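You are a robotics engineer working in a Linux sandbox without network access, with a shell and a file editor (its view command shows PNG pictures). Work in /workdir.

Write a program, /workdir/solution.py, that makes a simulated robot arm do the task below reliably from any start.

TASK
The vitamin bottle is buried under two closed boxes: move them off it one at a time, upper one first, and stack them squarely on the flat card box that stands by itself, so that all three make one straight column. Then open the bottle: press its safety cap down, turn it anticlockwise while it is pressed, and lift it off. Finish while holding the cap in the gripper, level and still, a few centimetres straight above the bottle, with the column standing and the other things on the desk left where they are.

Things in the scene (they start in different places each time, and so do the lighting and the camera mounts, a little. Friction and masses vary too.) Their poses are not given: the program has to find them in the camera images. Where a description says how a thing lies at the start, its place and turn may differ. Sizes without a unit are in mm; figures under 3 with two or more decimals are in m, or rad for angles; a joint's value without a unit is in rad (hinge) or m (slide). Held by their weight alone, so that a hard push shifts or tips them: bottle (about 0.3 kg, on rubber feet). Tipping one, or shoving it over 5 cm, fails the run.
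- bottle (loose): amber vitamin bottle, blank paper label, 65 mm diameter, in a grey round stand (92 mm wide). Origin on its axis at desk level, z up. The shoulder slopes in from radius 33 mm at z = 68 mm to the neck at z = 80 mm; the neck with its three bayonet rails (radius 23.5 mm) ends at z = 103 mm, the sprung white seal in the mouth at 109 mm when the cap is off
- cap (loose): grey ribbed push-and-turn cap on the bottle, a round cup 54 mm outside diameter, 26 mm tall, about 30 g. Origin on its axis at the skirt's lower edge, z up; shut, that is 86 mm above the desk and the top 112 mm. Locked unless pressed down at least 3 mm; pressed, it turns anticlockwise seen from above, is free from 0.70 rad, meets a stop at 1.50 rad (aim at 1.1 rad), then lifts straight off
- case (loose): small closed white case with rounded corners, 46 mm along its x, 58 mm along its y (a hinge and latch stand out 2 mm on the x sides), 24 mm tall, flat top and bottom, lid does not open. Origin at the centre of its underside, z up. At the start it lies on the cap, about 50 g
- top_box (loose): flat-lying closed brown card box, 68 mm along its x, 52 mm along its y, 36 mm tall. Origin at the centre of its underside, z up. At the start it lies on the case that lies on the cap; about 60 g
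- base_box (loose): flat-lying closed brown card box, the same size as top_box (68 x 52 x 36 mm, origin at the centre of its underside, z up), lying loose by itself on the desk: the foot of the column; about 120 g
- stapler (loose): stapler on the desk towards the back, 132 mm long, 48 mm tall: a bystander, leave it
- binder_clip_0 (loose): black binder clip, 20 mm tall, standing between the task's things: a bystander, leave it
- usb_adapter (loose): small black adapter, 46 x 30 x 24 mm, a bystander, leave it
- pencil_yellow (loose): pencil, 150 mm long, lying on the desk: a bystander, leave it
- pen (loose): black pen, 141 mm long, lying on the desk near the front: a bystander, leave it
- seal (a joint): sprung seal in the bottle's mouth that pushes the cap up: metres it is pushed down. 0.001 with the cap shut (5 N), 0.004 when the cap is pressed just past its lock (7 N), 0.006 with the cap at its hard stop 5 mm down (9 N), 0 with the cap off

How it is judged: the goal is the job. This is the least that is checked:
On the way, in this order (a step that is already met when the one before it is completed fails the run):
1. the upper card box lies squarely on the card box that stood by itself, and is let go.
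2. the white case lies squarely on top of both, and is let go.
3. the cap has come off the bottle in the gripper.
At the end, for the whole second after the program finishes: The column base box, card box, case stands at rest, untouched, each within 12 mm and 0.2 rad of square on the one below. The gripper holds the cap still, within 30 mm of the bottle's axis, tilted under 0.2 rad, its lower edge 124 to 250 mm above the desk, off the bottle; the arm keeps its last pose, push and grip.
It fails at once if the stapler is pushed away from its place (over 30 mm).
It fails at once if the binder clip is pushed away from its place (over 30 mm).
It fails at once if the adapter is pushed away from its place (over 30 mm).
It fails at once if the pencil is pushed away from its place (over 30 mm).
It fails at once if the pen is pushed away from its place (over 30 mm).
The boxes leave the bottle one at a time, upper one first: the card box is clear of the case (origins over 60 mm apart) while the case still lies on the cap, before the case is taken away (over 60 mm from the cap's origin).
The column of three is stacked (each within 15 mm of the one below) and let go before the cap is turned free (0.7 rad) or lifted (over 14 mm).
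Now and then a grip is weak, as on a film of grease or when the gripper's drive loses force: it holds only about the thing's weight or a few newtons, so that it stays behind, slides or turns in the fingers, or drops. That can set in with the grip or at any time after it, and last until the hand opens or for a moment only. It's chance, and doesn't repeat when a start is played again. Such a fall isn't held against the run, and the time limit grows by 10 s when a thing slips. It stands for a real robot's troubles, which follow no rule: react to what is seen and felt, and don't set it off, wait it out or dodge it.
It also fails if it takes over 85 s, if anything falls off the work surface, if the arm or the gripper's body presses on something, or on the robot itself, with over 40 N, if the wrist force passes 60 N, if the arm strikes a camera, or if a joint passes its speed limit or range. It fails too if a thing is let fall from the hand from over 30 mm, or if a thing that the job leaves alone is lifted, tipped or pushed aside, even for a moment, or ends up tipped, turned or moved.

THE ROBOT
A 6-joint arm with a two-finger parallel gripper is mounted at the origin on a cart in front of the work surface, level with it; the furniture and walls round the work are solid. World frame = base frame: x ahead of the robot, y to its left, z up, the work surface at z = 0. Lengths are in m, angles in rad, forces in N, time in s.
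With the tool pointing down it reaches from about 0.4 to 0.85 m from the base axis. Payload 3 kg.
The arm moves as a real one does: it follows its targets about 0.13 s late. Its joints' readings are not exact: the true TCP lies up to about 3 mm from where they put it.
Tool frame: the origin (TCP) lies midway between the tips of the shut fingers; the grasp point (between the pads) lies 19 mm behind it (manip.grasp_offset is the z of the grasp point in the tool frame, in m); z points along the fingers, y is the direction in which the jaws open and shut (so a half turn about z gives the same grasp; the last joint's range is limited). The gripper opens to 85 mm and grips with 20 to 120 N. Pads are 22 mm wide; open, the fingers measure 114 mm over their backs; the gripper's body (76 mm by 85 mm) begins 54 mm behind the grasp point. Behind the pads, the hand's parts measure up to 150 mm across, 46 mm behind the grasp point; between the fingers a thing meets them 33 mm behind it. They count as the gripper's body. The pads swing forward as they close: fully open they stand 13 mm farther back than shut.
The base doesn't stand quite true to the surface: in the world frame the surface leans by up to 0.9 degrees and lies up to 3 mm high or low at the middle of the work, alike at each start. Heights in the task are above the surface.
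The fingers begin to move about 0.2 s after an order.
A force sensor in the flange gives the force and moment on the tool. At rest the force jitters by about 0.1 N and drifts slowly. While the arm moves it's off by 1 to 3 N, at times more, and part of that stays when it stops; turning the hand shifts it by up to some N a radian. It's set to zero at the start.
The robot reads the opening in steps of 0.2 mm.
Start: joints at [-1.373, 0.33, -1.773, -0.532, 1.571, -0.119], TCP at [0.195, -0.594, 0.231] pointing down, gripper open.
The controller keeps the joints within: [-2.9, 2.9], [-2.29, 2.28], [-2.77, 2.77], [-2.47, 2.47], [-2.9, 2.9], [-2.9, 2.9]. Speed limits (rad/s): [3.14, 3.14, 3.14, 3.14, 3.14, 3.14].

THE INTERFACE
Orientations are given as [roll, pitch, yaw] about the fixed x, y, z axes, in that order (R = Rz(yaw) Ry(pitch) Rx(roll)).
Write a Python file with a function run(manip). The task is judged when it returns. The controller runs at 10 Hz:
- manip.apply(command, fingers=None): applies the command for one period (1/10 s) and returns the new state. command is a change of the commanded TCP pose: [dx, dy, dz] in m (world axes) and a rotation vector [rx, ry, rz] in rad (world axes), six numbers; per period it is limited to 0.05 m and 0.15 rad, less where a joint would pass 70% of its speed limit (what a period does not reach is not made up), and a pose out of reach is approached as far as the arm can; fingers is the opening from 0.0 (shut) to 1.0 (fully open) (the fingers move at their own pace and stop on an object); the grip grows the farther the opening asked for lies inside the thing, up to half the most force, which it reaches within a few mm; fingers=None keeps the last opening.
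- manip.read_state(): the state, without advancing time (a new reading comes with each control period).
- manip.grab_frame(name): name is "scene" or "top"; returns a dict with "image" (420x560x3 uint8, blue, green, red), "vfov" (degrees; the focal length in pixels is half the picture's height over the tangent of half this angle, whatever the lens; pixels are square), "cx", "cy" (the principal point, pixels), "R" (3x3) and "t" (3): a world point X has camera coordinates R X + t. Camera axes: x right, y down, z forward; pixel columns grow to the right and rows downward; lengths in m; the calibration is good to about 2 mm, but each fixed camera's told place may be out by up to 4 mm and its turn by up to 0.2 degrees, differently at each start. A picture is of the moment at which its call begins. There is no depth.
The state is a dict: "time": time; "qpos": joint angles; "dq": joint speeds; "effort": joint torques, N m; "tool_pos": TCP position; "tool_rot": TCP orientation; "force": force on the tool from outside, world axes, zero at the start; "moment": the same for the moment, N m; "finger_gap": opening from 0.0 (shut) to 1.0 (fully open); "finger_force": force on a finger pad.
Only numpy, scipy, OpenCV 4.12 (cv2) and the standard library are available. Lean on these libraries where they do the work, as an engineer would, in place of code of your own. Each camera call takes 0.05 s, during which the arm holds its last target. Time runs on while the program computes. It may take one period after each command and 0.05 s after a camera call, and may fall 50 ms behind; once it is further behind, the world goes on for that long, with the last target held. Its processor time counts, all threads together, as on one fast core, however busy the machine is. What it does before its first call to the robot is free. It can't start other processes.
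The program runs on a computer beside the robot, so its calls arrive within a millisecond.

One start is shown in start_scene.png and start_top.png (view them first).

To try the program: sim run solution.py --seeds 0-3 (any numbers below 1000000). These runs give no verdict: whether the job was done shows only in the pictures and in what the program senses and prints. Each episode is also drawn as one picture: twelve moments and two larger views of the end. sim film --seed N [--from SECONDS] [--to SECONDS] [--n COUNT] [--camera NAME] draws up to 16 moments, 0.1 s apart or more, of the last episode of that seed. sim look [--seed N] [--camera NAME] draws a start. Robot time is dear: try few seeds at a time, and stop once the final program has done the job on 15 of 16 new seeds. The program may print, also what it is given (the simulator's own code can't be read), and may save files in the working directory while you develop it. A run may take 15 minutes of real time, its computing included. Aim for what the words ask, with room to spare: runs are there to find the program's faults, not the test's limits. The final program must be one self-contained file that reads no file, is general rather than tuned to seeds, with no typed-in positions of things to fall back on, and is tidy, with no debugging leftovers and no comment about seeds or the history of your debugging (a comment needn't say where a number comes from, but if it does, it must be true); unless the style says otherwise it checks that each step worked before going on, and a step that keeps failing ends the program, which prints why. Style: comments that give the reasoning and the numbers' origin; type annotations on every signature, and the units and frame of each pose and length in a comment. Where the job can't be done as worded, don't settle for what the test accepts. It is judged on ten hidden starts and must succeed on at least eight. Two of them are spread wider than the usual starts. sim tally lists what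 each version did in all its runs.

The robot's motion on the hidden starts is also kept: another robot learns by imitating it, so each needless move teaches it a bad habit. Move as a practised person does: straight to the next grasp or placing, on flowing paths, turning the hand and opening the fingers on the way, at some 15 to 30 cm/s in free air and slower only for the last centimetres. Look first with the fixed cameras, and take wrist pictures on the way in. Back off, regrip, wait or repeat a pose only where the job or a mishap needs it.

View /workdir/start_scene.png

View /workdir/start_top.png

```bash
cd /workdir; ls -la; sim --help; sim run --help; sim look --help; sim film --help; python3 -c "import cv2,scipy,numpy;print(cv2.__version__,scipy.__version__,numpy.__version__)"; nproc
```

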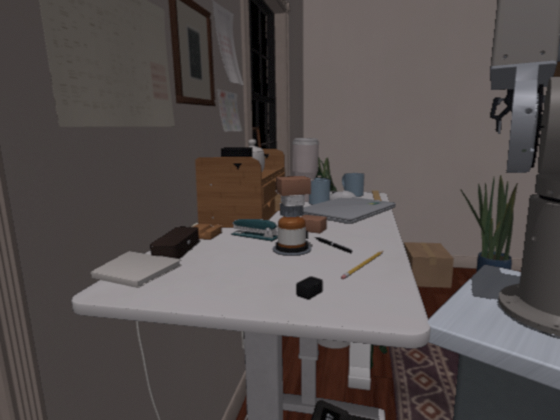

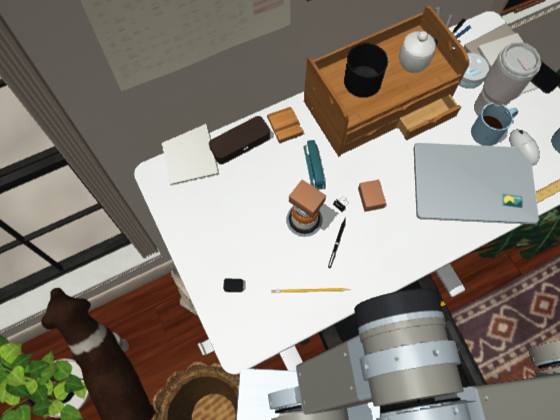

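```text
total 568
drwxr-xr-x  3 agent agent   4096 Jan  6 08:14 .
drwxr-xr-x 23 root  root    4096 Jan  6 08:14 ..
drwxr-xr-x  2 agent agent   4096 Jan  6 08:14 pics
-rw-r--r--  1 agent agent 256333 Jan  1  1970 start_scene.png
-rw-r--r--  1 agent agent 308365 Jan  1  1970 start_top.png
usage: sim [-h] {run,look,film,tally} ...

positional arguments:
  {run,look,film,tally}

options:
  -h, --help            show this help message and exit
usage: sim run [-h] [--seeds SEEDS] [--film] program

positional arguments:
  program

options:
  -h, --help     show this help message and exit
  --seeds SEEDS
  --film
usage: sim look [-h] [--seed SEED] [--camera CAMERA]

options:
  -h, --help       show this help message and exit
  --seed SEED
  --camera CAMERA
usage: sim film [-h] [--seed SEED] [--from START] [--to STOP] [--n N]
                [--camera CAMERA]

options:
  -h, --help       show this help message and exit
  --seed SEED
  --from START
  --to STOP
  --n N
  --camera CAMERA
4.12.0 1.16.1 2.3.5
4
```

```bash
cd /workdir; ls pics; for s in 0 1 2 3; do sim look --seed $s; done; sim look --seed 0 --camera top; ls -la pics; sim tally; python3 -c "import matplotlib" ; pip list 2>/dev/null | head -30
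```

```text
picture: /workdir/pics/look_1.png
picture: /workdir/pics/look_2.png
picture: /workdir/pics/look_3.png
picture: /workdir/pics/look_4.png
picture: /workdir/pics/look_5.png
total 1312
drwxr-xr-x 2 agent agent   4096 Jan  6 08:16 .
drwxr-xr-x 3 agent agent   4096 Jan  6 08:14 ..
-rw-r--r-- 1 agent agent 248504 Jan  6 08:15 look_1.png
-rw-r--r-- 1 agent agent 254035 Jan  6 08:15 look_2.png
-rw-r--r-- 1 agent agent 259199 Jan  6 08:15 look_3.png
-rw-r--r-- 1 agent agent 256585 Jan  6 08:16 look_4.png
-rw-r--r-- 1 agent agent 304988 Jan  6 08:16 look_5.png
no runs yet
Traceback (most recent call last):
  File "<string>", line 1, in <module>
    import matplotlib
ModuleNotFoundError: No module named 'matplotlib'
```

```bash
cd /workdir; cat > probe.py <<'E'
import numpy as np, pickle, time, os
def run(manip):
    s=manip.read_state(); print(s, manip.grasp_offset, [a for a in dir(manip) if not a.startswith('_')])
    d={'state':s}
    for n in('scene','top'):
        d[n]=[manip.grab_frame(n) for _ in range(2)]
        print({k:v for k,v in d[n][0].items() if k!='image'})
    os.makedirs('data',exist_ok=True)
    k=len(os.listdir('data'))
    pickle.dump(d,open('data/s%03d.pkl'%k,'wb'))
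E
time sim run probe.py --seeds 0-0; ls data pics; sim tally
```

```bash
cd /workdir; python3 -c "
import cv2,numpy as np
a=[cv2.imread('pics/look_%d.png'%i) for i in (1,2,3,4)]
cv2.imwrite('v.png',np.vstack([np.hstack(a[:2]),np.hstack(a[2:])]))"
```

View /workdir/v.png

```text
seed 0: ran (1.5 s)
  peaks (forces smoothed over 0.04 s; joint_speed as a share of its limit): {'wrist_N': 0.02, 'joint_speed': 0.0}
  printed:
    {'time': 0.0, 'qpos': array([-1.37312626,  0.33038136, -1.77326672, -0.5316695 ,  1.57079885,
           -0.11901853]), 'dq': array([ 0.00071137, -0.00055144, -0.00203808, -0.00091811, -0.00170321,
           -0.00045906]), 'effort': array([ 1.90578732e-01, -3.76140502e+01,  2.79969989e+01, -5.63321918e+00,
            4.28461451e-03,  3.18097668e-03]), 'tool_pos': array([ 0.19457239, -0.59369447,  0.23073769]), 'tool_rot': array([-3.14144977e+00,  1.17359476e-03, -1.25410765e+00]), 'force': array([0., 0., 0.]), 'moment': array([-5.99761540e-05, -8.43883648e-04,  5.10473995e-04]), 'finger_force': 0.0, 'finger_gap': 1.0000819672131147} -0.0187 ['MotionError', 'apply', 'grab_frame', 'grasp_offset', 'read_state']
    {'vfov': 57.683874515015646, 'cx': 279.2326906428788, 'cy': 209.58557546474188, 'R': array([[-0.77767095, -0.62832982, -0.02072495],
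           [-0.11902259,  0.17952177, -0.97652729],
           [ 0.6173018 , -0.75695017, -0.21439431]]), 't': array([0.40386906, 0.148123  , 0.59855418])}
    {'vfov': 40.97450078843781, 'cx': 285.39072288618155, 'cy': 208.1986606753939, 'R': array([[ 0.02940434, -0.99954532,  0.00667343],
           [-0.92804753, -0.0297798 , -0.37126937],
           [ 0.37129929,  0.00472367, -0.92850122]]), 't': array([0.06242265, 0.51411724, 1.22317866])}
1 run
data:
s000.pkl

pics:
look_1.png
look_2.png
look_3.png
look_4.png
look_5.png
version 1, probe.py: 1 runs, on seeds 0; peak wrist force 0 N, highest fall 0 mm, largest shift of a thing to be left alone 0 mm
The program as it stands hasn't run.

real	0m3.705s
user	0m0.019s
sys	0m0.010s
```

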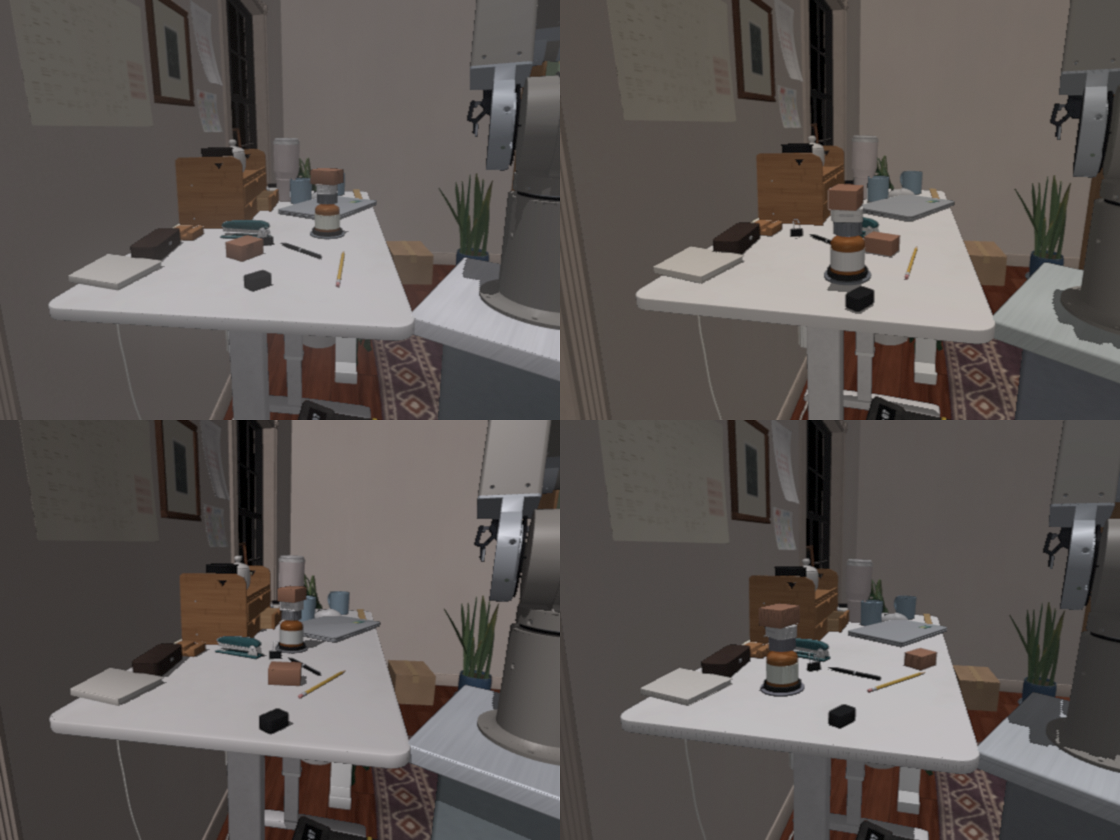

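```bash
cd /workdir; time sim run probe.py --seeds 1-11 | grep -c ran; ls data; cat > common.py <<'E'
import pickle,numpy as np,cv2,glob
def load(k): return pickle.load(open('data/s%03d.pkl'%k,'rb'))
def grid(ims,n):
    while len(ims)%n: ims.append(np.zeros_like(ims[0]))
    return np.vstack([np.hstack(ims[i:i+n]) for i in range(0,len(ims),n)])
E
python3 -c "
from common import *
cv2.imwrite('v.png',grid([load(k)['top'][0]['image'] for k in range(12)],3))
cv2.imwrite('v2.png',grid([cv2.resize(load(k)['scene'][0]['image'][120:330,140:420],None,fx=2,fy=2,interpolation=cv2.INTER_CUBIC) for k in range(12)],3))
for k in range(12):
    d=load(k)
    for n in('top','scene'):
        f=d[n][0];print(k,n,(-f['R'].T@f['t']).round(3),round(f['vfov'],2),round(f['cx'],1),round(f['cy'],1),np.std(d[n][0]['image'].astype(float)-d[n][1]['image']).round(2))
"
```

View /workdir/v.png

View /workdir/v2.png

```text
11
s000.pkl
s001.pkl
s002.pkl
s003.pkl
s004.pkl
s005.pkl
s006.pkl
s007.pkl
s008.pkl
s009.pkl
s010.pkl
s011.pkl
0 top [0.021 0.072 1.326] 40.97 285.4 208.2 0.8
0 scene [-0.038  0.68   0.281] 57.68 279.2 209.6 0.94
1 top [0.023 0.053 1.345] 40.97 285.4 208.2 0.8
1 scene [-0.033  0.69   0.296] 57.68 279.2 209.6 1.0
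2 top [0.023 0.06  1.323] 40.97 285.4 208.2 0.81
2 scene [-0.022  0.698  0.286] 57.68 279.2 209.6 0.97
3 top [0.008 0.054 1.35 ] 40.97 285.4 208.2 0.81
3 scene [-0.042  0.678  0.292] 57.68 279.2 209.6 1.01
4 top [0.025 0.059 1.321] 40.97 285.4 208.2 0.81
4 scene [-0.026  0.701  0.306] 57.68 279.2 209.6 0.99
5 top [0.008 0.04  1.35 ] 40.97 285.4 208.2 0.81
5 scene [-0.02   0.707  0.307] 57.68 279.2 209.6 0.96
6 top [-1.00e-03  6.00e-02  1.35e+00] 40.97 285.4 208.2 0.81
6 scene [-0.032  0.707  0.283] 57.68 279.2 209.6 0.98
7 top [0.025 0.07  1.319] 40.97 285.4 208.2 0.84
7 scene [-0.051  0.685  0.28 ] 57.68 279.2 209.6 0.96
8 top [-0.002  0.067  1.34 ] 40.97 285.4 208.2 0.81
8 scene [-0.054  0.699  0.303] 57.68 279.2 209.6 0.95
9 top [-0.005  0.054  1.346] 40.97 285.4 208.2 0.81
9 scene [-0.04   0.711  0.283] 57.68 279.2 209.6 0.95
10 top [0.011 0.057 1.353] 40.97 285.4 208.2 0.8
10 scene [-0.051  0.7    0.281] 57.68 279.2 209.6 0.94
11 top [1.000e-03 5.800e-02 1.321e+00] 40.97 285.4 208.2 0.8
11 scene [-0.05   0.704  0.304] 57.68 279.2 209.6 1.02

real	0m16.318s
user	0m0.033s
sys	0m0.009s
```

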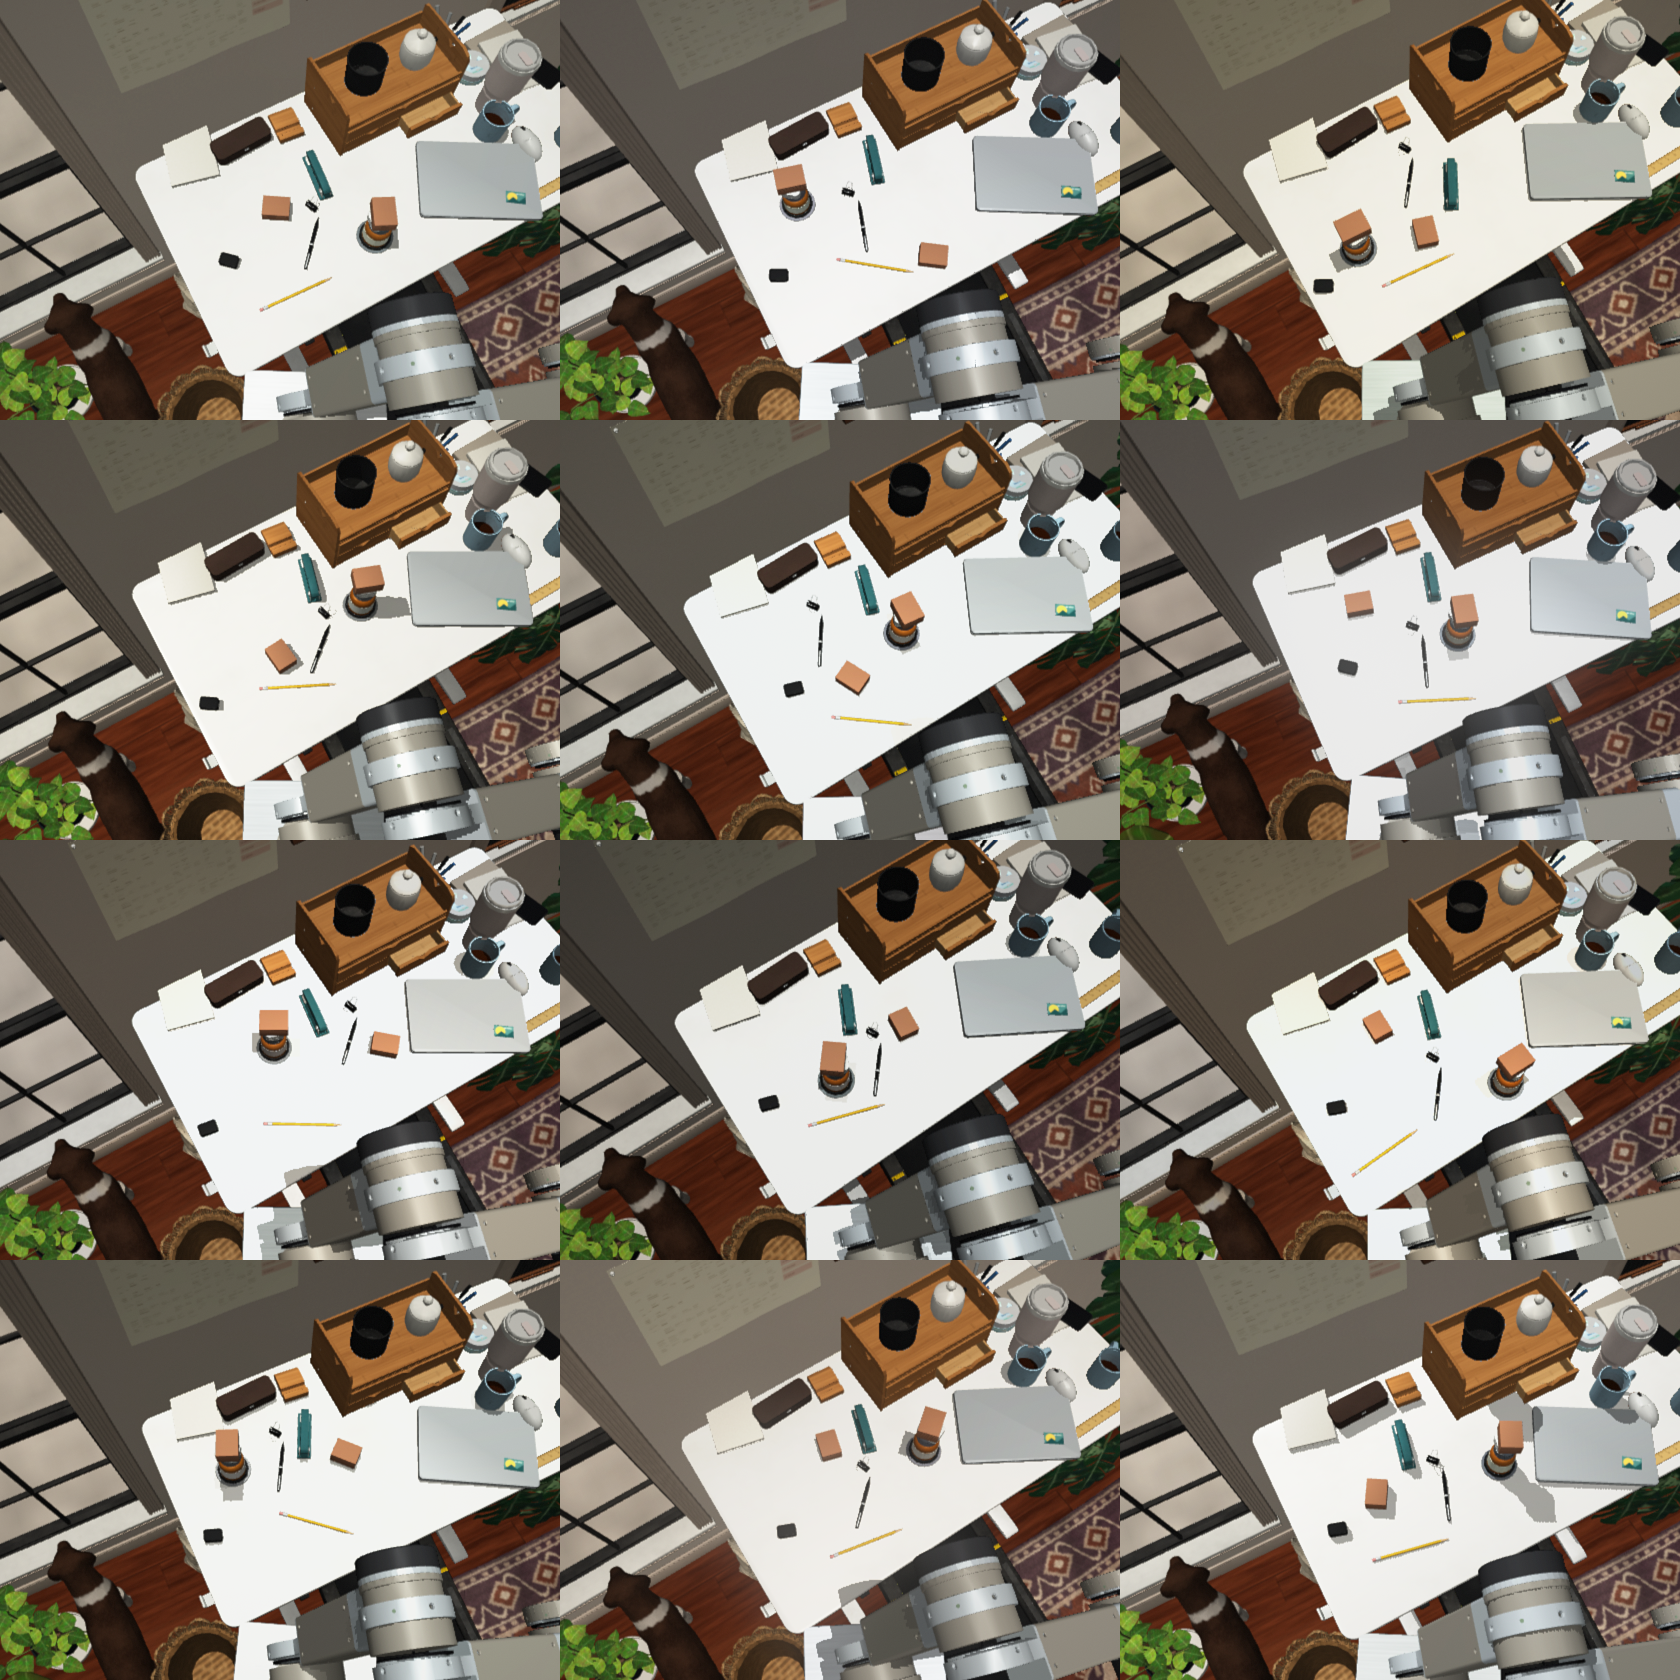

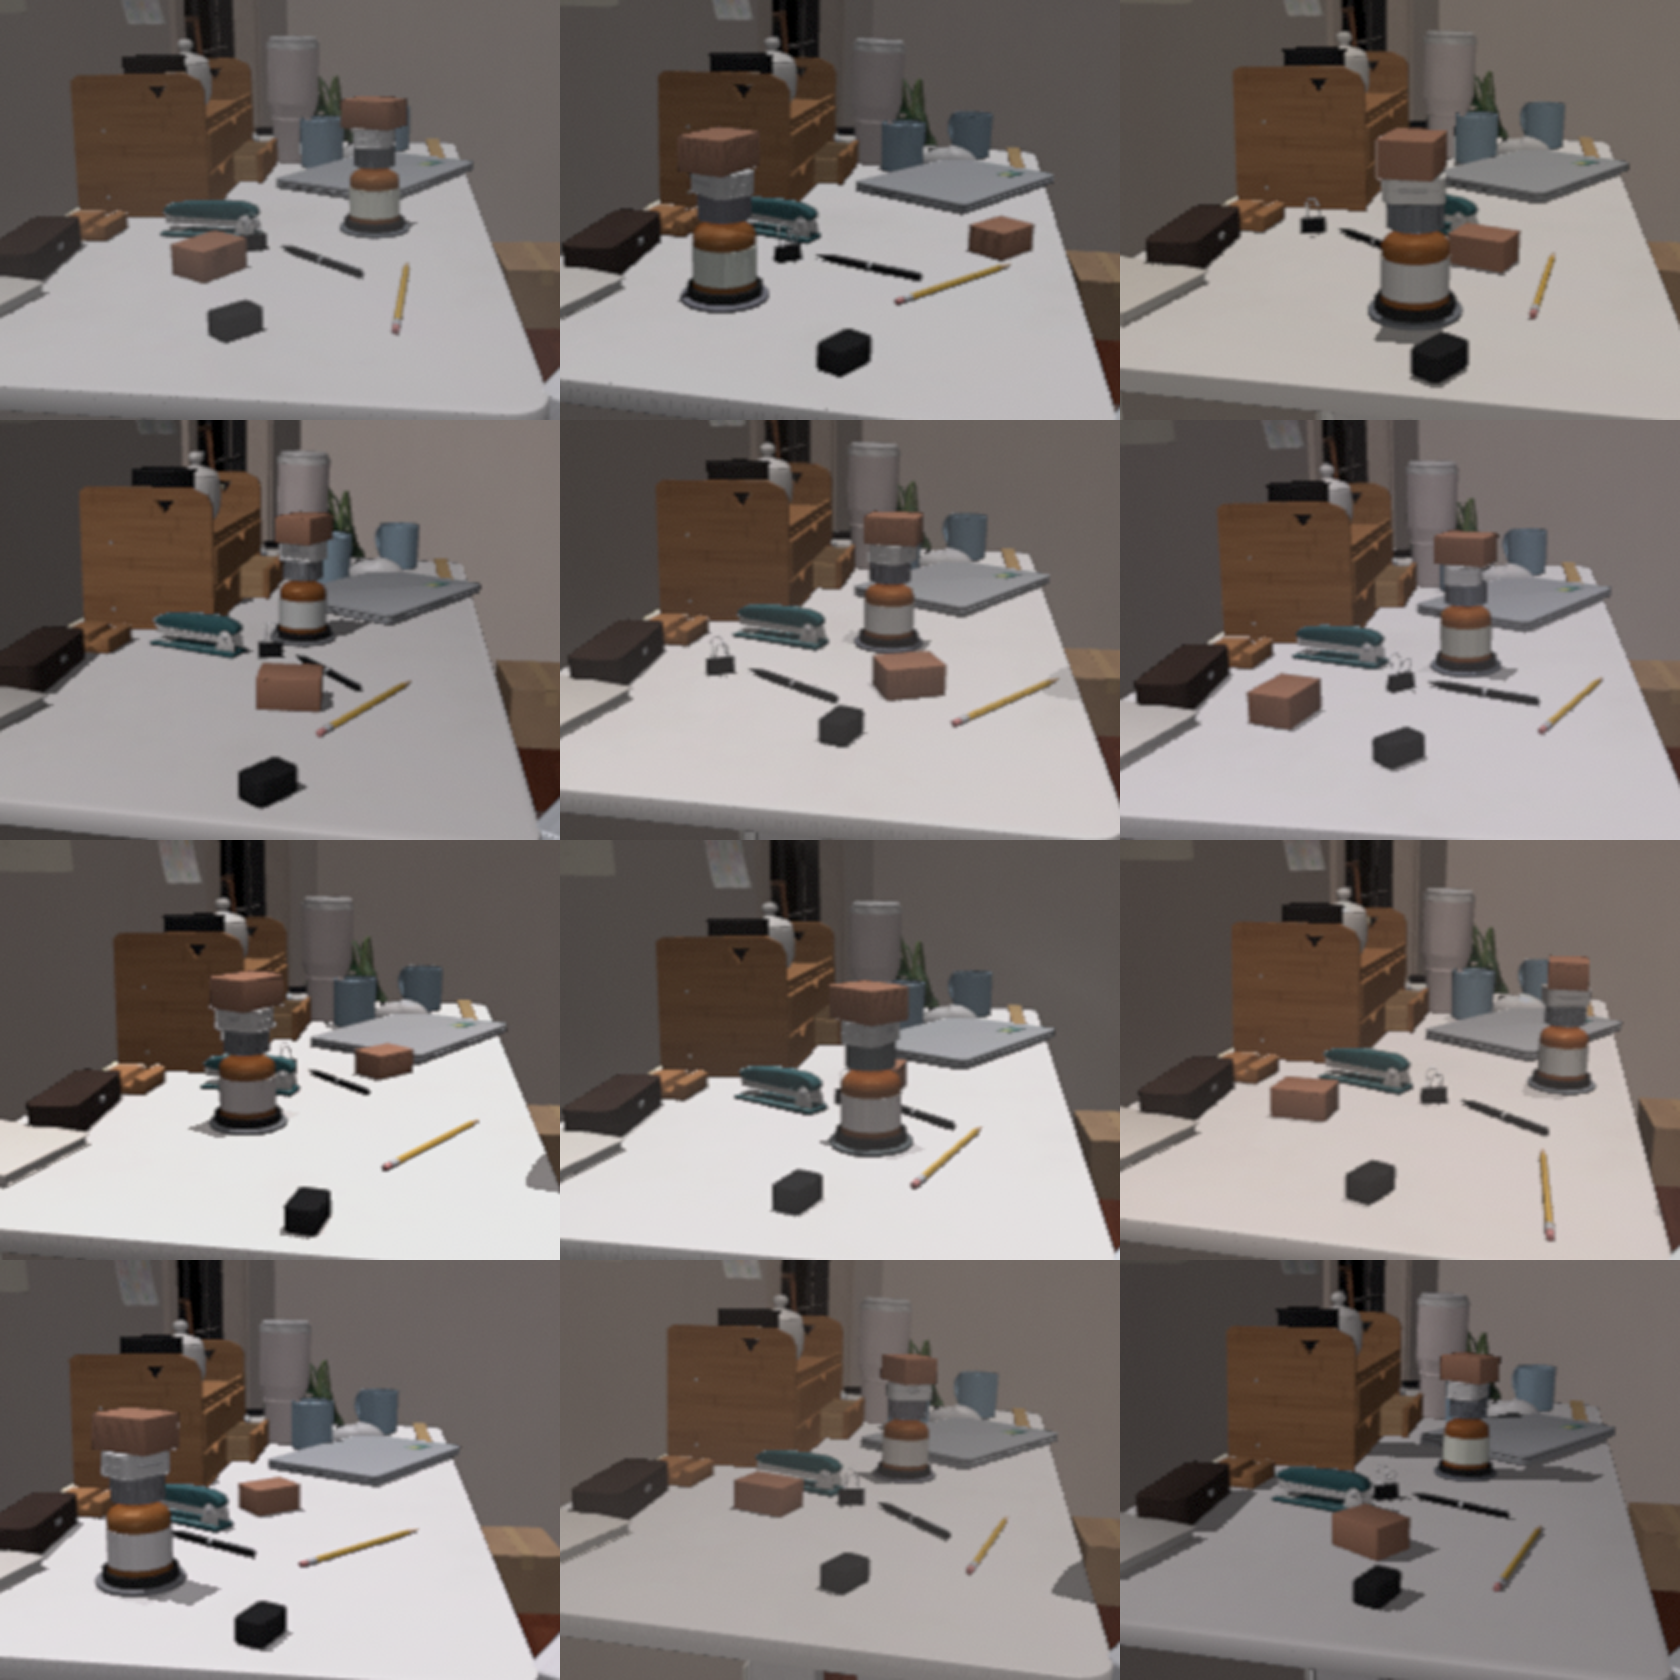

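```bash
cd /workdir; cat > z.py <<'E'
from common import *
P=[(384,212),(230,180),(232,224),(367,158),(347,188),(343,188),(273,182),(274,217),(397,220),(228,183),(372,163),(391,175)]
B=[(276,208),(373,254),(305,232),(281,236),(292,257),(239,184),(385,204),(343,183),(258,186),(346,193),(269,185),(256,234)]
ims=[]
for k in range(12):
    im=load(k)['top'][0]['image']
    x,y=P[k]; a=im[y-24:y+48,x-30:x+30]
    x,y=B[k]; b=im[y-36:y+36,x-25:x+25]
    ims.append(cv2.resize(np.hstack([a,b]),None,fx=5,fy=5,interpolation=cv2.INTER_NEAREST))
    x,y=P[k]; p=im[y,x]; x,y=B[k];q=im[y,x]
    print(k,p,q,cv2.cvtColor(np.array([[p,q]]),cv2.COLOR_BGR2HSV).ravel(), im[300,240])
cv2.imwrite('v.png',grid(ims,3))
E
python3 z.py
```

View /workdir/v.png

```text
0 [ 90 128 184] [ 92 128 185] [ 12 130 184  12 128 185] [237 241 242]
1 [ 96 131 188] [ 95 130 188] [ 11 125 188  11 126 188] [242 244 245]
2 [ 88 130 190] [ 87 129 191] [ 12 137 190  12 139 191] [230 239 241]
3 [ 92 133 194] [ 93 133 193] [ 12 134 194  12 132 193] [239 244 244]
4 [104 147 210] [106 148 211] [ 12 129 210  12 127 211] [241 242 239]
5 [115 146 200] [119 149 201] [ 11 108 200  11 104 201] [234 235 235]
6 [106 153 220] [106 153 221] [ 12 132 220  12 133 221] [244 244 242]
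7 [ 92 127 185] [ 89 125 183] [ 11 128 185  11 131 183] [234 236 235]
8 [ 97 144 214] [ 96 143 213] [ 12 139 214  12 140 213] [243 242 239]
9 [ 99 140 201] [ 98 140 201] [ 12 129 201  12 131 201] [242 244 243]
10 [ 89 125 184] [102 133 188] [ 11 132 184  11 117 188] [233 238 240]
11 [ 95 132 190] [ 95 132 191] [ 12 127 190  12 128 191] [238 241 242]
```

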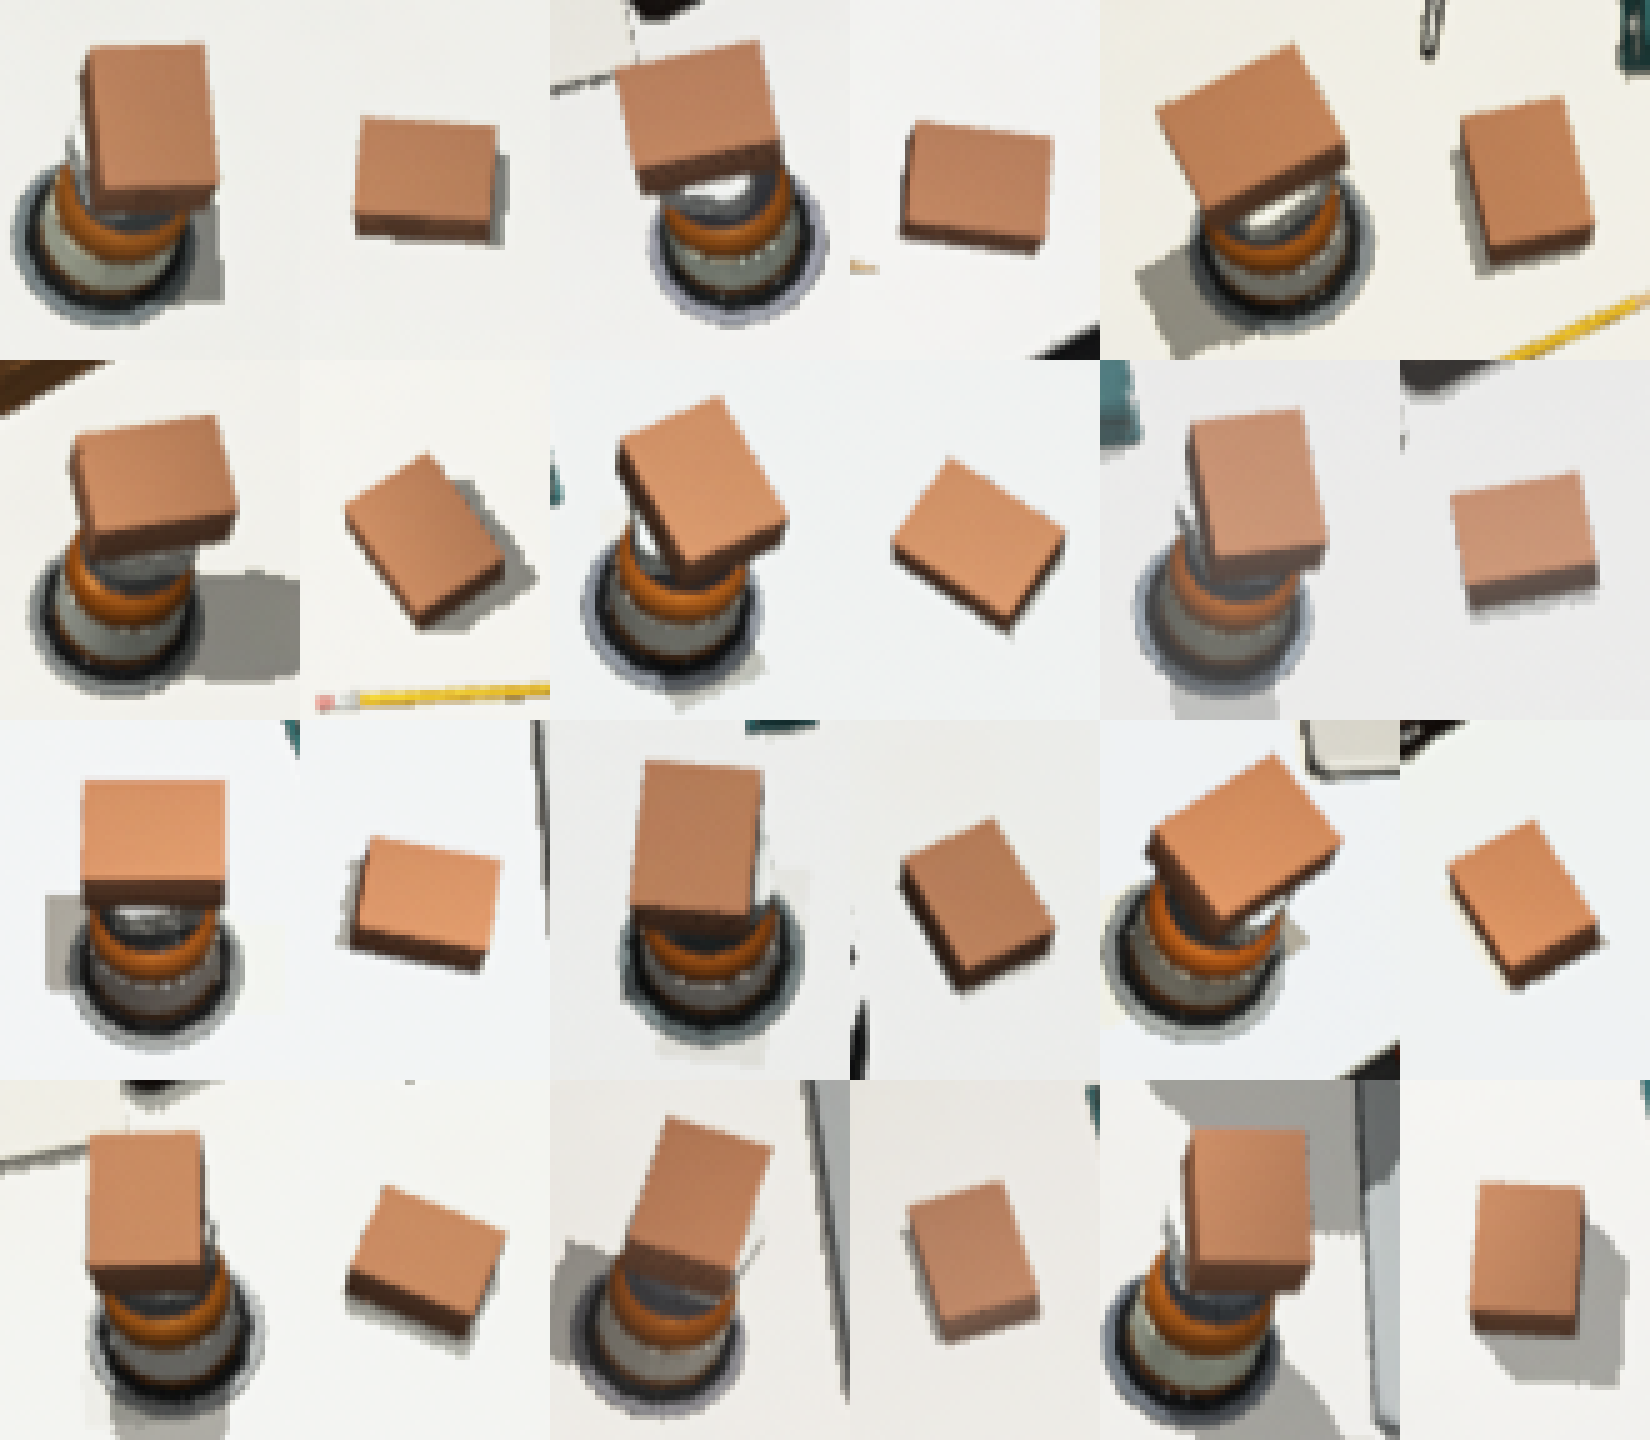

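```bash
cd /workdir; cat > vis0.py <<'E'
import numpy as np, cv2
from scipy.optimize import least_squares
class View:
    def __init__(s,f):
        s.img=f['image']; s.fl=s.img.astype(np.float32); s.R=np.array(f['R']); s.t=np.array(f['t'])
        s.f=210/np.tan(np.radians(f['vfov'])/2); s.c=np.array([f['cx'],f['cy']]); s.o=-s.R.T@s.t
    def proj(s,X):
        Y=X@s.R.T+s.t; return s.f*Y[...,:2]/Y[...,2:]+s.c
    def back(s,uv,z):
        uv=np.asarray(uv,float); d=np.concatenate([(uv-s.c)/s.f,np.ones(uv.shape[:-1]+(1,))],-1)@s.R
        return s.o+d*((z-s.o[2])/d[...,2:])
def rz(a): c,s=np.cos(a),np.sin(a); return np.array([[c,-s,0],[s,c,0],[0,0,1]])
def box_pts(v,p,dims,toponly=False):
    h=np.array(dims)/2; o=rz(p[3]).T@(v.o-p[:3])-[0,0,h[2]]
    P=[];T=[]
    for a in range(3):
        b,c=[i for i in range(3) if i!=a]
        for sb in(-1,1):
            for sc in(-1,1):
                if o[b]*sb>h[b] or o[c]*sc>h[c]:
                    if toponly and not(c==2 and sc==1): continue
                    for u in np.linspace(-.8,.8,12 if a<2 else 6):
                        q=np.zeros(3);q[a]=u*h[a];q[b]=sb*h[b];q[c]=sc*h[c];q[2]+=h[2];P.append(q);T.append(np.eye(3)[a])
    return np.array(P),np.array(T)
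def fit(v,p,dims,free,toponly):
    p=np.array(p,float)
    for rng in(3,2,1.5,1.5):
        P,T=box_pts(v,p,dims,toponly)
        W=lambda p,P:P@rz(p[3]).T+p[:3]
        uv=v.proj(W(p,P)); t=v.proj(W(p,P+1e-3*T))-uv; t/=np.linalg.norm(t,axis=1)[:,None]; n=t[:,::-1]*[1,-1]
        s=np.arange(-rng,rng+.01,.125)
        g=lambda o:cv2.remap(v.fl,(uv[:,None]+n[:,None]*(s+o)[None,:,None]).astype(np.float32),None,cv2.INTER_CUBIC)
        G=np.linalg.norm(g(.6)-g(-.6),axis=2); k=G.argmax(1); ok=(k>0)&(k<len(s)-1)&(G.max(1)>6)
        tgt=uv+n*s[k][:,None]
        def r(x):
            q=p.copy();q[free]+=x; return (((v.proj(W(q,P))-tgt)*n).sum(1))[ok]
        res=least_squares(r,np.zeros(len(free)),loss='cauchy',f_scale=.3,x_scale=1e-3); p[free]+=res.x
    return p,np.median(abs(res.fun))
def blobs(v):
    hsv=cv2.cvtColor(v.img,cv2.COLOR_BGR2HSV)
    m=cv2.inRange(hsv,(8,80,150),(14,155,255)); m=cv2.morphologyEx(m,cv2.MORPH_OPEN,np.ones((5,5),np.uint8))
    n,l,st,c=cv2.connectedComponentsWithStats(m); out=[]
    for i in range(1,n):
        if not 250<st[i,4]<1100: continue
        uv=np.argwhere(l==i)[:,::-1]; X=v.back(uv,.036)
        (cx,cy),(w,h),a=cv2.minAreaRect((X[:,:2]*1000).astype(np.float32))
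        if w<h: w,h,a=h,w,a+90
        out.append((c[i],w,h,np.radians(a)))
    return out
BOX=(.068,.052,.036)
def first(v):
    b=[x for x in blobs(v) if 55<x[1]<90 and 40<x[2]<70]; b.sort(key=lambda x:x[1]*x[2])
    out=[]
    for x,z in zip(b,(0,.136)):
        X=v.back(x[0],z+.036); out.append(fit(v,[X[0],X[1],z,x[3]],BOX,[0,1,3],True)[0])
    return out
if __name__=='__main__':
    from common import *
    np.set_printoptions(precision=4,suppress=True,linewidth=150)
    for k in range(12):
        d=load(k); v=View(d['top'][0]); s=View(d['scene'][0])
        print(k,[(round(x[1]),round(x[2])) for x in blobs(v)])
        for p in first(v):
            q,e=fit(v,p,BOX,[0,1,2,3],True)
            q2,e2=fit(s,p,BOX,[0,2],False)
            print('   ',p,'freez',round((q[2]-p[2])*1e3,1),round(e,2),'scene dx,dz',((q2-p)[[0,2]]*1e3).round(1),round(e2,2))
        # static corner consistency
        g=cv2.cvtColor(v.img,cv2.COLOR_BGR2GRAY)
        for X in ([0.58,-0.285,0.02],):
            uv=v.proj(np.array(X)); 
            hsv=cv2.cvtColor(v.img,cv2.COLOR_BGR2HSV); m=cv2.inRange(hsv,(35,120,80),(100,255,255)); m[:,:470]=0;m[:160]=0;m[225:]=0; m[:,535:]=0
            m=cv2.morphologyEx(m,cv2.MORPH_CLOSE,np.ones((5,5),np.uint8))
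            n,l,st,c=cv2.connectedComponentsWithStats(m); i=1+st[1:,4].argmax(); print('    sticker',v.back(c[i],.02))
E
python3 vis0.py
```

```text
0 [(67, 51), (72, 58)]
    [0.5439 0.103  0.     1.5275] freez -13.1 0.15 scene dx,dz [-9.1  1.4] 0.33
    [ 0.4841 -0.141   0.136   0.0652] freez -5.5 0.13 scene dx,dz [-9.6  1.3] 0.29
    sticker [ 0.5832 -0.5068  0.02  ]
1 [(74, 56), (66, 50)]
    [ 0.4109 -0.1479  0.      1.4873] freez 52.4 0.16 scene dx,dz [3.2 2.9] 0.26
    [0.5411 0.1992 0.136  1.8358] freez -7.1 0.11 scene dx,dz [4.7 1.2] 0.24
    sticker [ 0.5828 -0.508   0.02  ]
2 [(75, 56), (67, 50)]
    [0.4469 0.0127 0.     0.2065] freez -15.5 0.13 scene dx,dz [ 1.5 -0.7] 0.2
    [0.4161 0.1765 0.136  2.033 ] freez 2.3 0.12 scene dx,dz [ 0.6 -0.7] 0.26
    sticker [ 0.5772 -0.4997  0.02  ]
3 [(75, 56), (66, 52)]
    [0.4493 0.0824 0.     0.5896] freez -15.3 0.11 scene dx,dz [-5.5 -2.3] 0.35
    [ 0.5974 -0.1263  0.136   1.7376] freez -1.9 0.1 scene dx,dz [-4.6 -3.1] 0.27
    sticker [ 0.5846 -0.5057  0.02  ]
4 [(74, 57), (67, 50)]
    [0.4179 0.0408 0.     0.9564] freez 80.7 0.14 scene dx,dz [7.1 2.4] 0.23
    [ 0.5329 -0.0841  0.136   0.4164] freez -16.1 0.06 scene dx,dz [-3.1  3.9] 0.36
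    sticker [ 0.5733 -0.5052  0.02  ]
5 [(65, 50), (74, 56)]
    [0.5752 0.1841 0.     1.8413] freez -1.2 0.13 scene dx,dz [2.5 1.8] 0.14
    [ 0.5186 -0.0739  0.136   0.2213] freez -6.1 0.11 scene dx,dz [0.1 3.9] 0.34
    sticker [ 0.5842 -0.5075  0.02  ]
6 [(72, 54), (66, 51)]
    [ 0.5491 -0.19    0.      1.3771] freez -24.5 0.15 scene dx,dz [9.  2.5] 0.26
    [0.5487 0.0913 0.136  1.579 ] freez -21.7 0.02 scene dx,dz [7.3 1.9] 0.26
    sticker [ 0.5775 -0.5051  0.02  ]
7 [(66, 50), (74, 57)]
    [ 0.5786 -0.1058  0.      0.3912] freez -7.2 0.09 scene dx,dz [ 1.8 -7.6] 0.39
    [0.4482 0.074  0.136  2.9749] freez 11.4 0.26 scene dx,dz [-3.1 -0.8] 0.26
    sticker [ 0.5843 -0.5055  0.02  ]
8 [(66, 51), (75, 56)]
    [0.601  0.1268 0.     0.4955] freez -12.3 0.09 scene dx,dz [5.2 2.5] 0.25
    [ 0.4417 -0.1884  0.136   2.0974] freez -8.1 0.09 scene dx,dz [3.4 4.9] 0.23
    sticker [ 0.5795 -0.5064  0.02  ]
9 [(72, 54), (67, 51)]
    [ 0.5924 -0.0698  0.      1.2428] freez 10.0 0.23 scene dx,dz [-8.4 -0. ] 0.25
    [0.5299 0.2189 0.136  0.0841] freez -2.8 0.2 scene dx,dz [-9.3  0.7] 0.26
    sticker [ 0.5856 -0.504   0.02  ]
10 [(75, 56), (66, 50)]
    [0.5994 0.0853 0.     0.2558] freez -17.4 0.14 scene dx,dz [0.1 1.3] 0.24
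    [ 0.5808 -0.1604  0.136   2.755 ] freez -7.1 0.12 scene dx,dz [-2.   3.3] 0.25
    sticker [ 0.5801 -0.5025  0.02  ]
11 [(71, 58), (66, 50)]
    [0.4734 0.1372 0.     3.1463] freez -3.9 0.25 scene dx,dz [5.8 0.2] 0.22
    [ 0.5762 -0.169   0.136   0.0256] freez -7.8 0.13 scene dx,dz [4.5 2.3] 0.26
    sticker [ 0.575  -0.5052  0.02  ]
```

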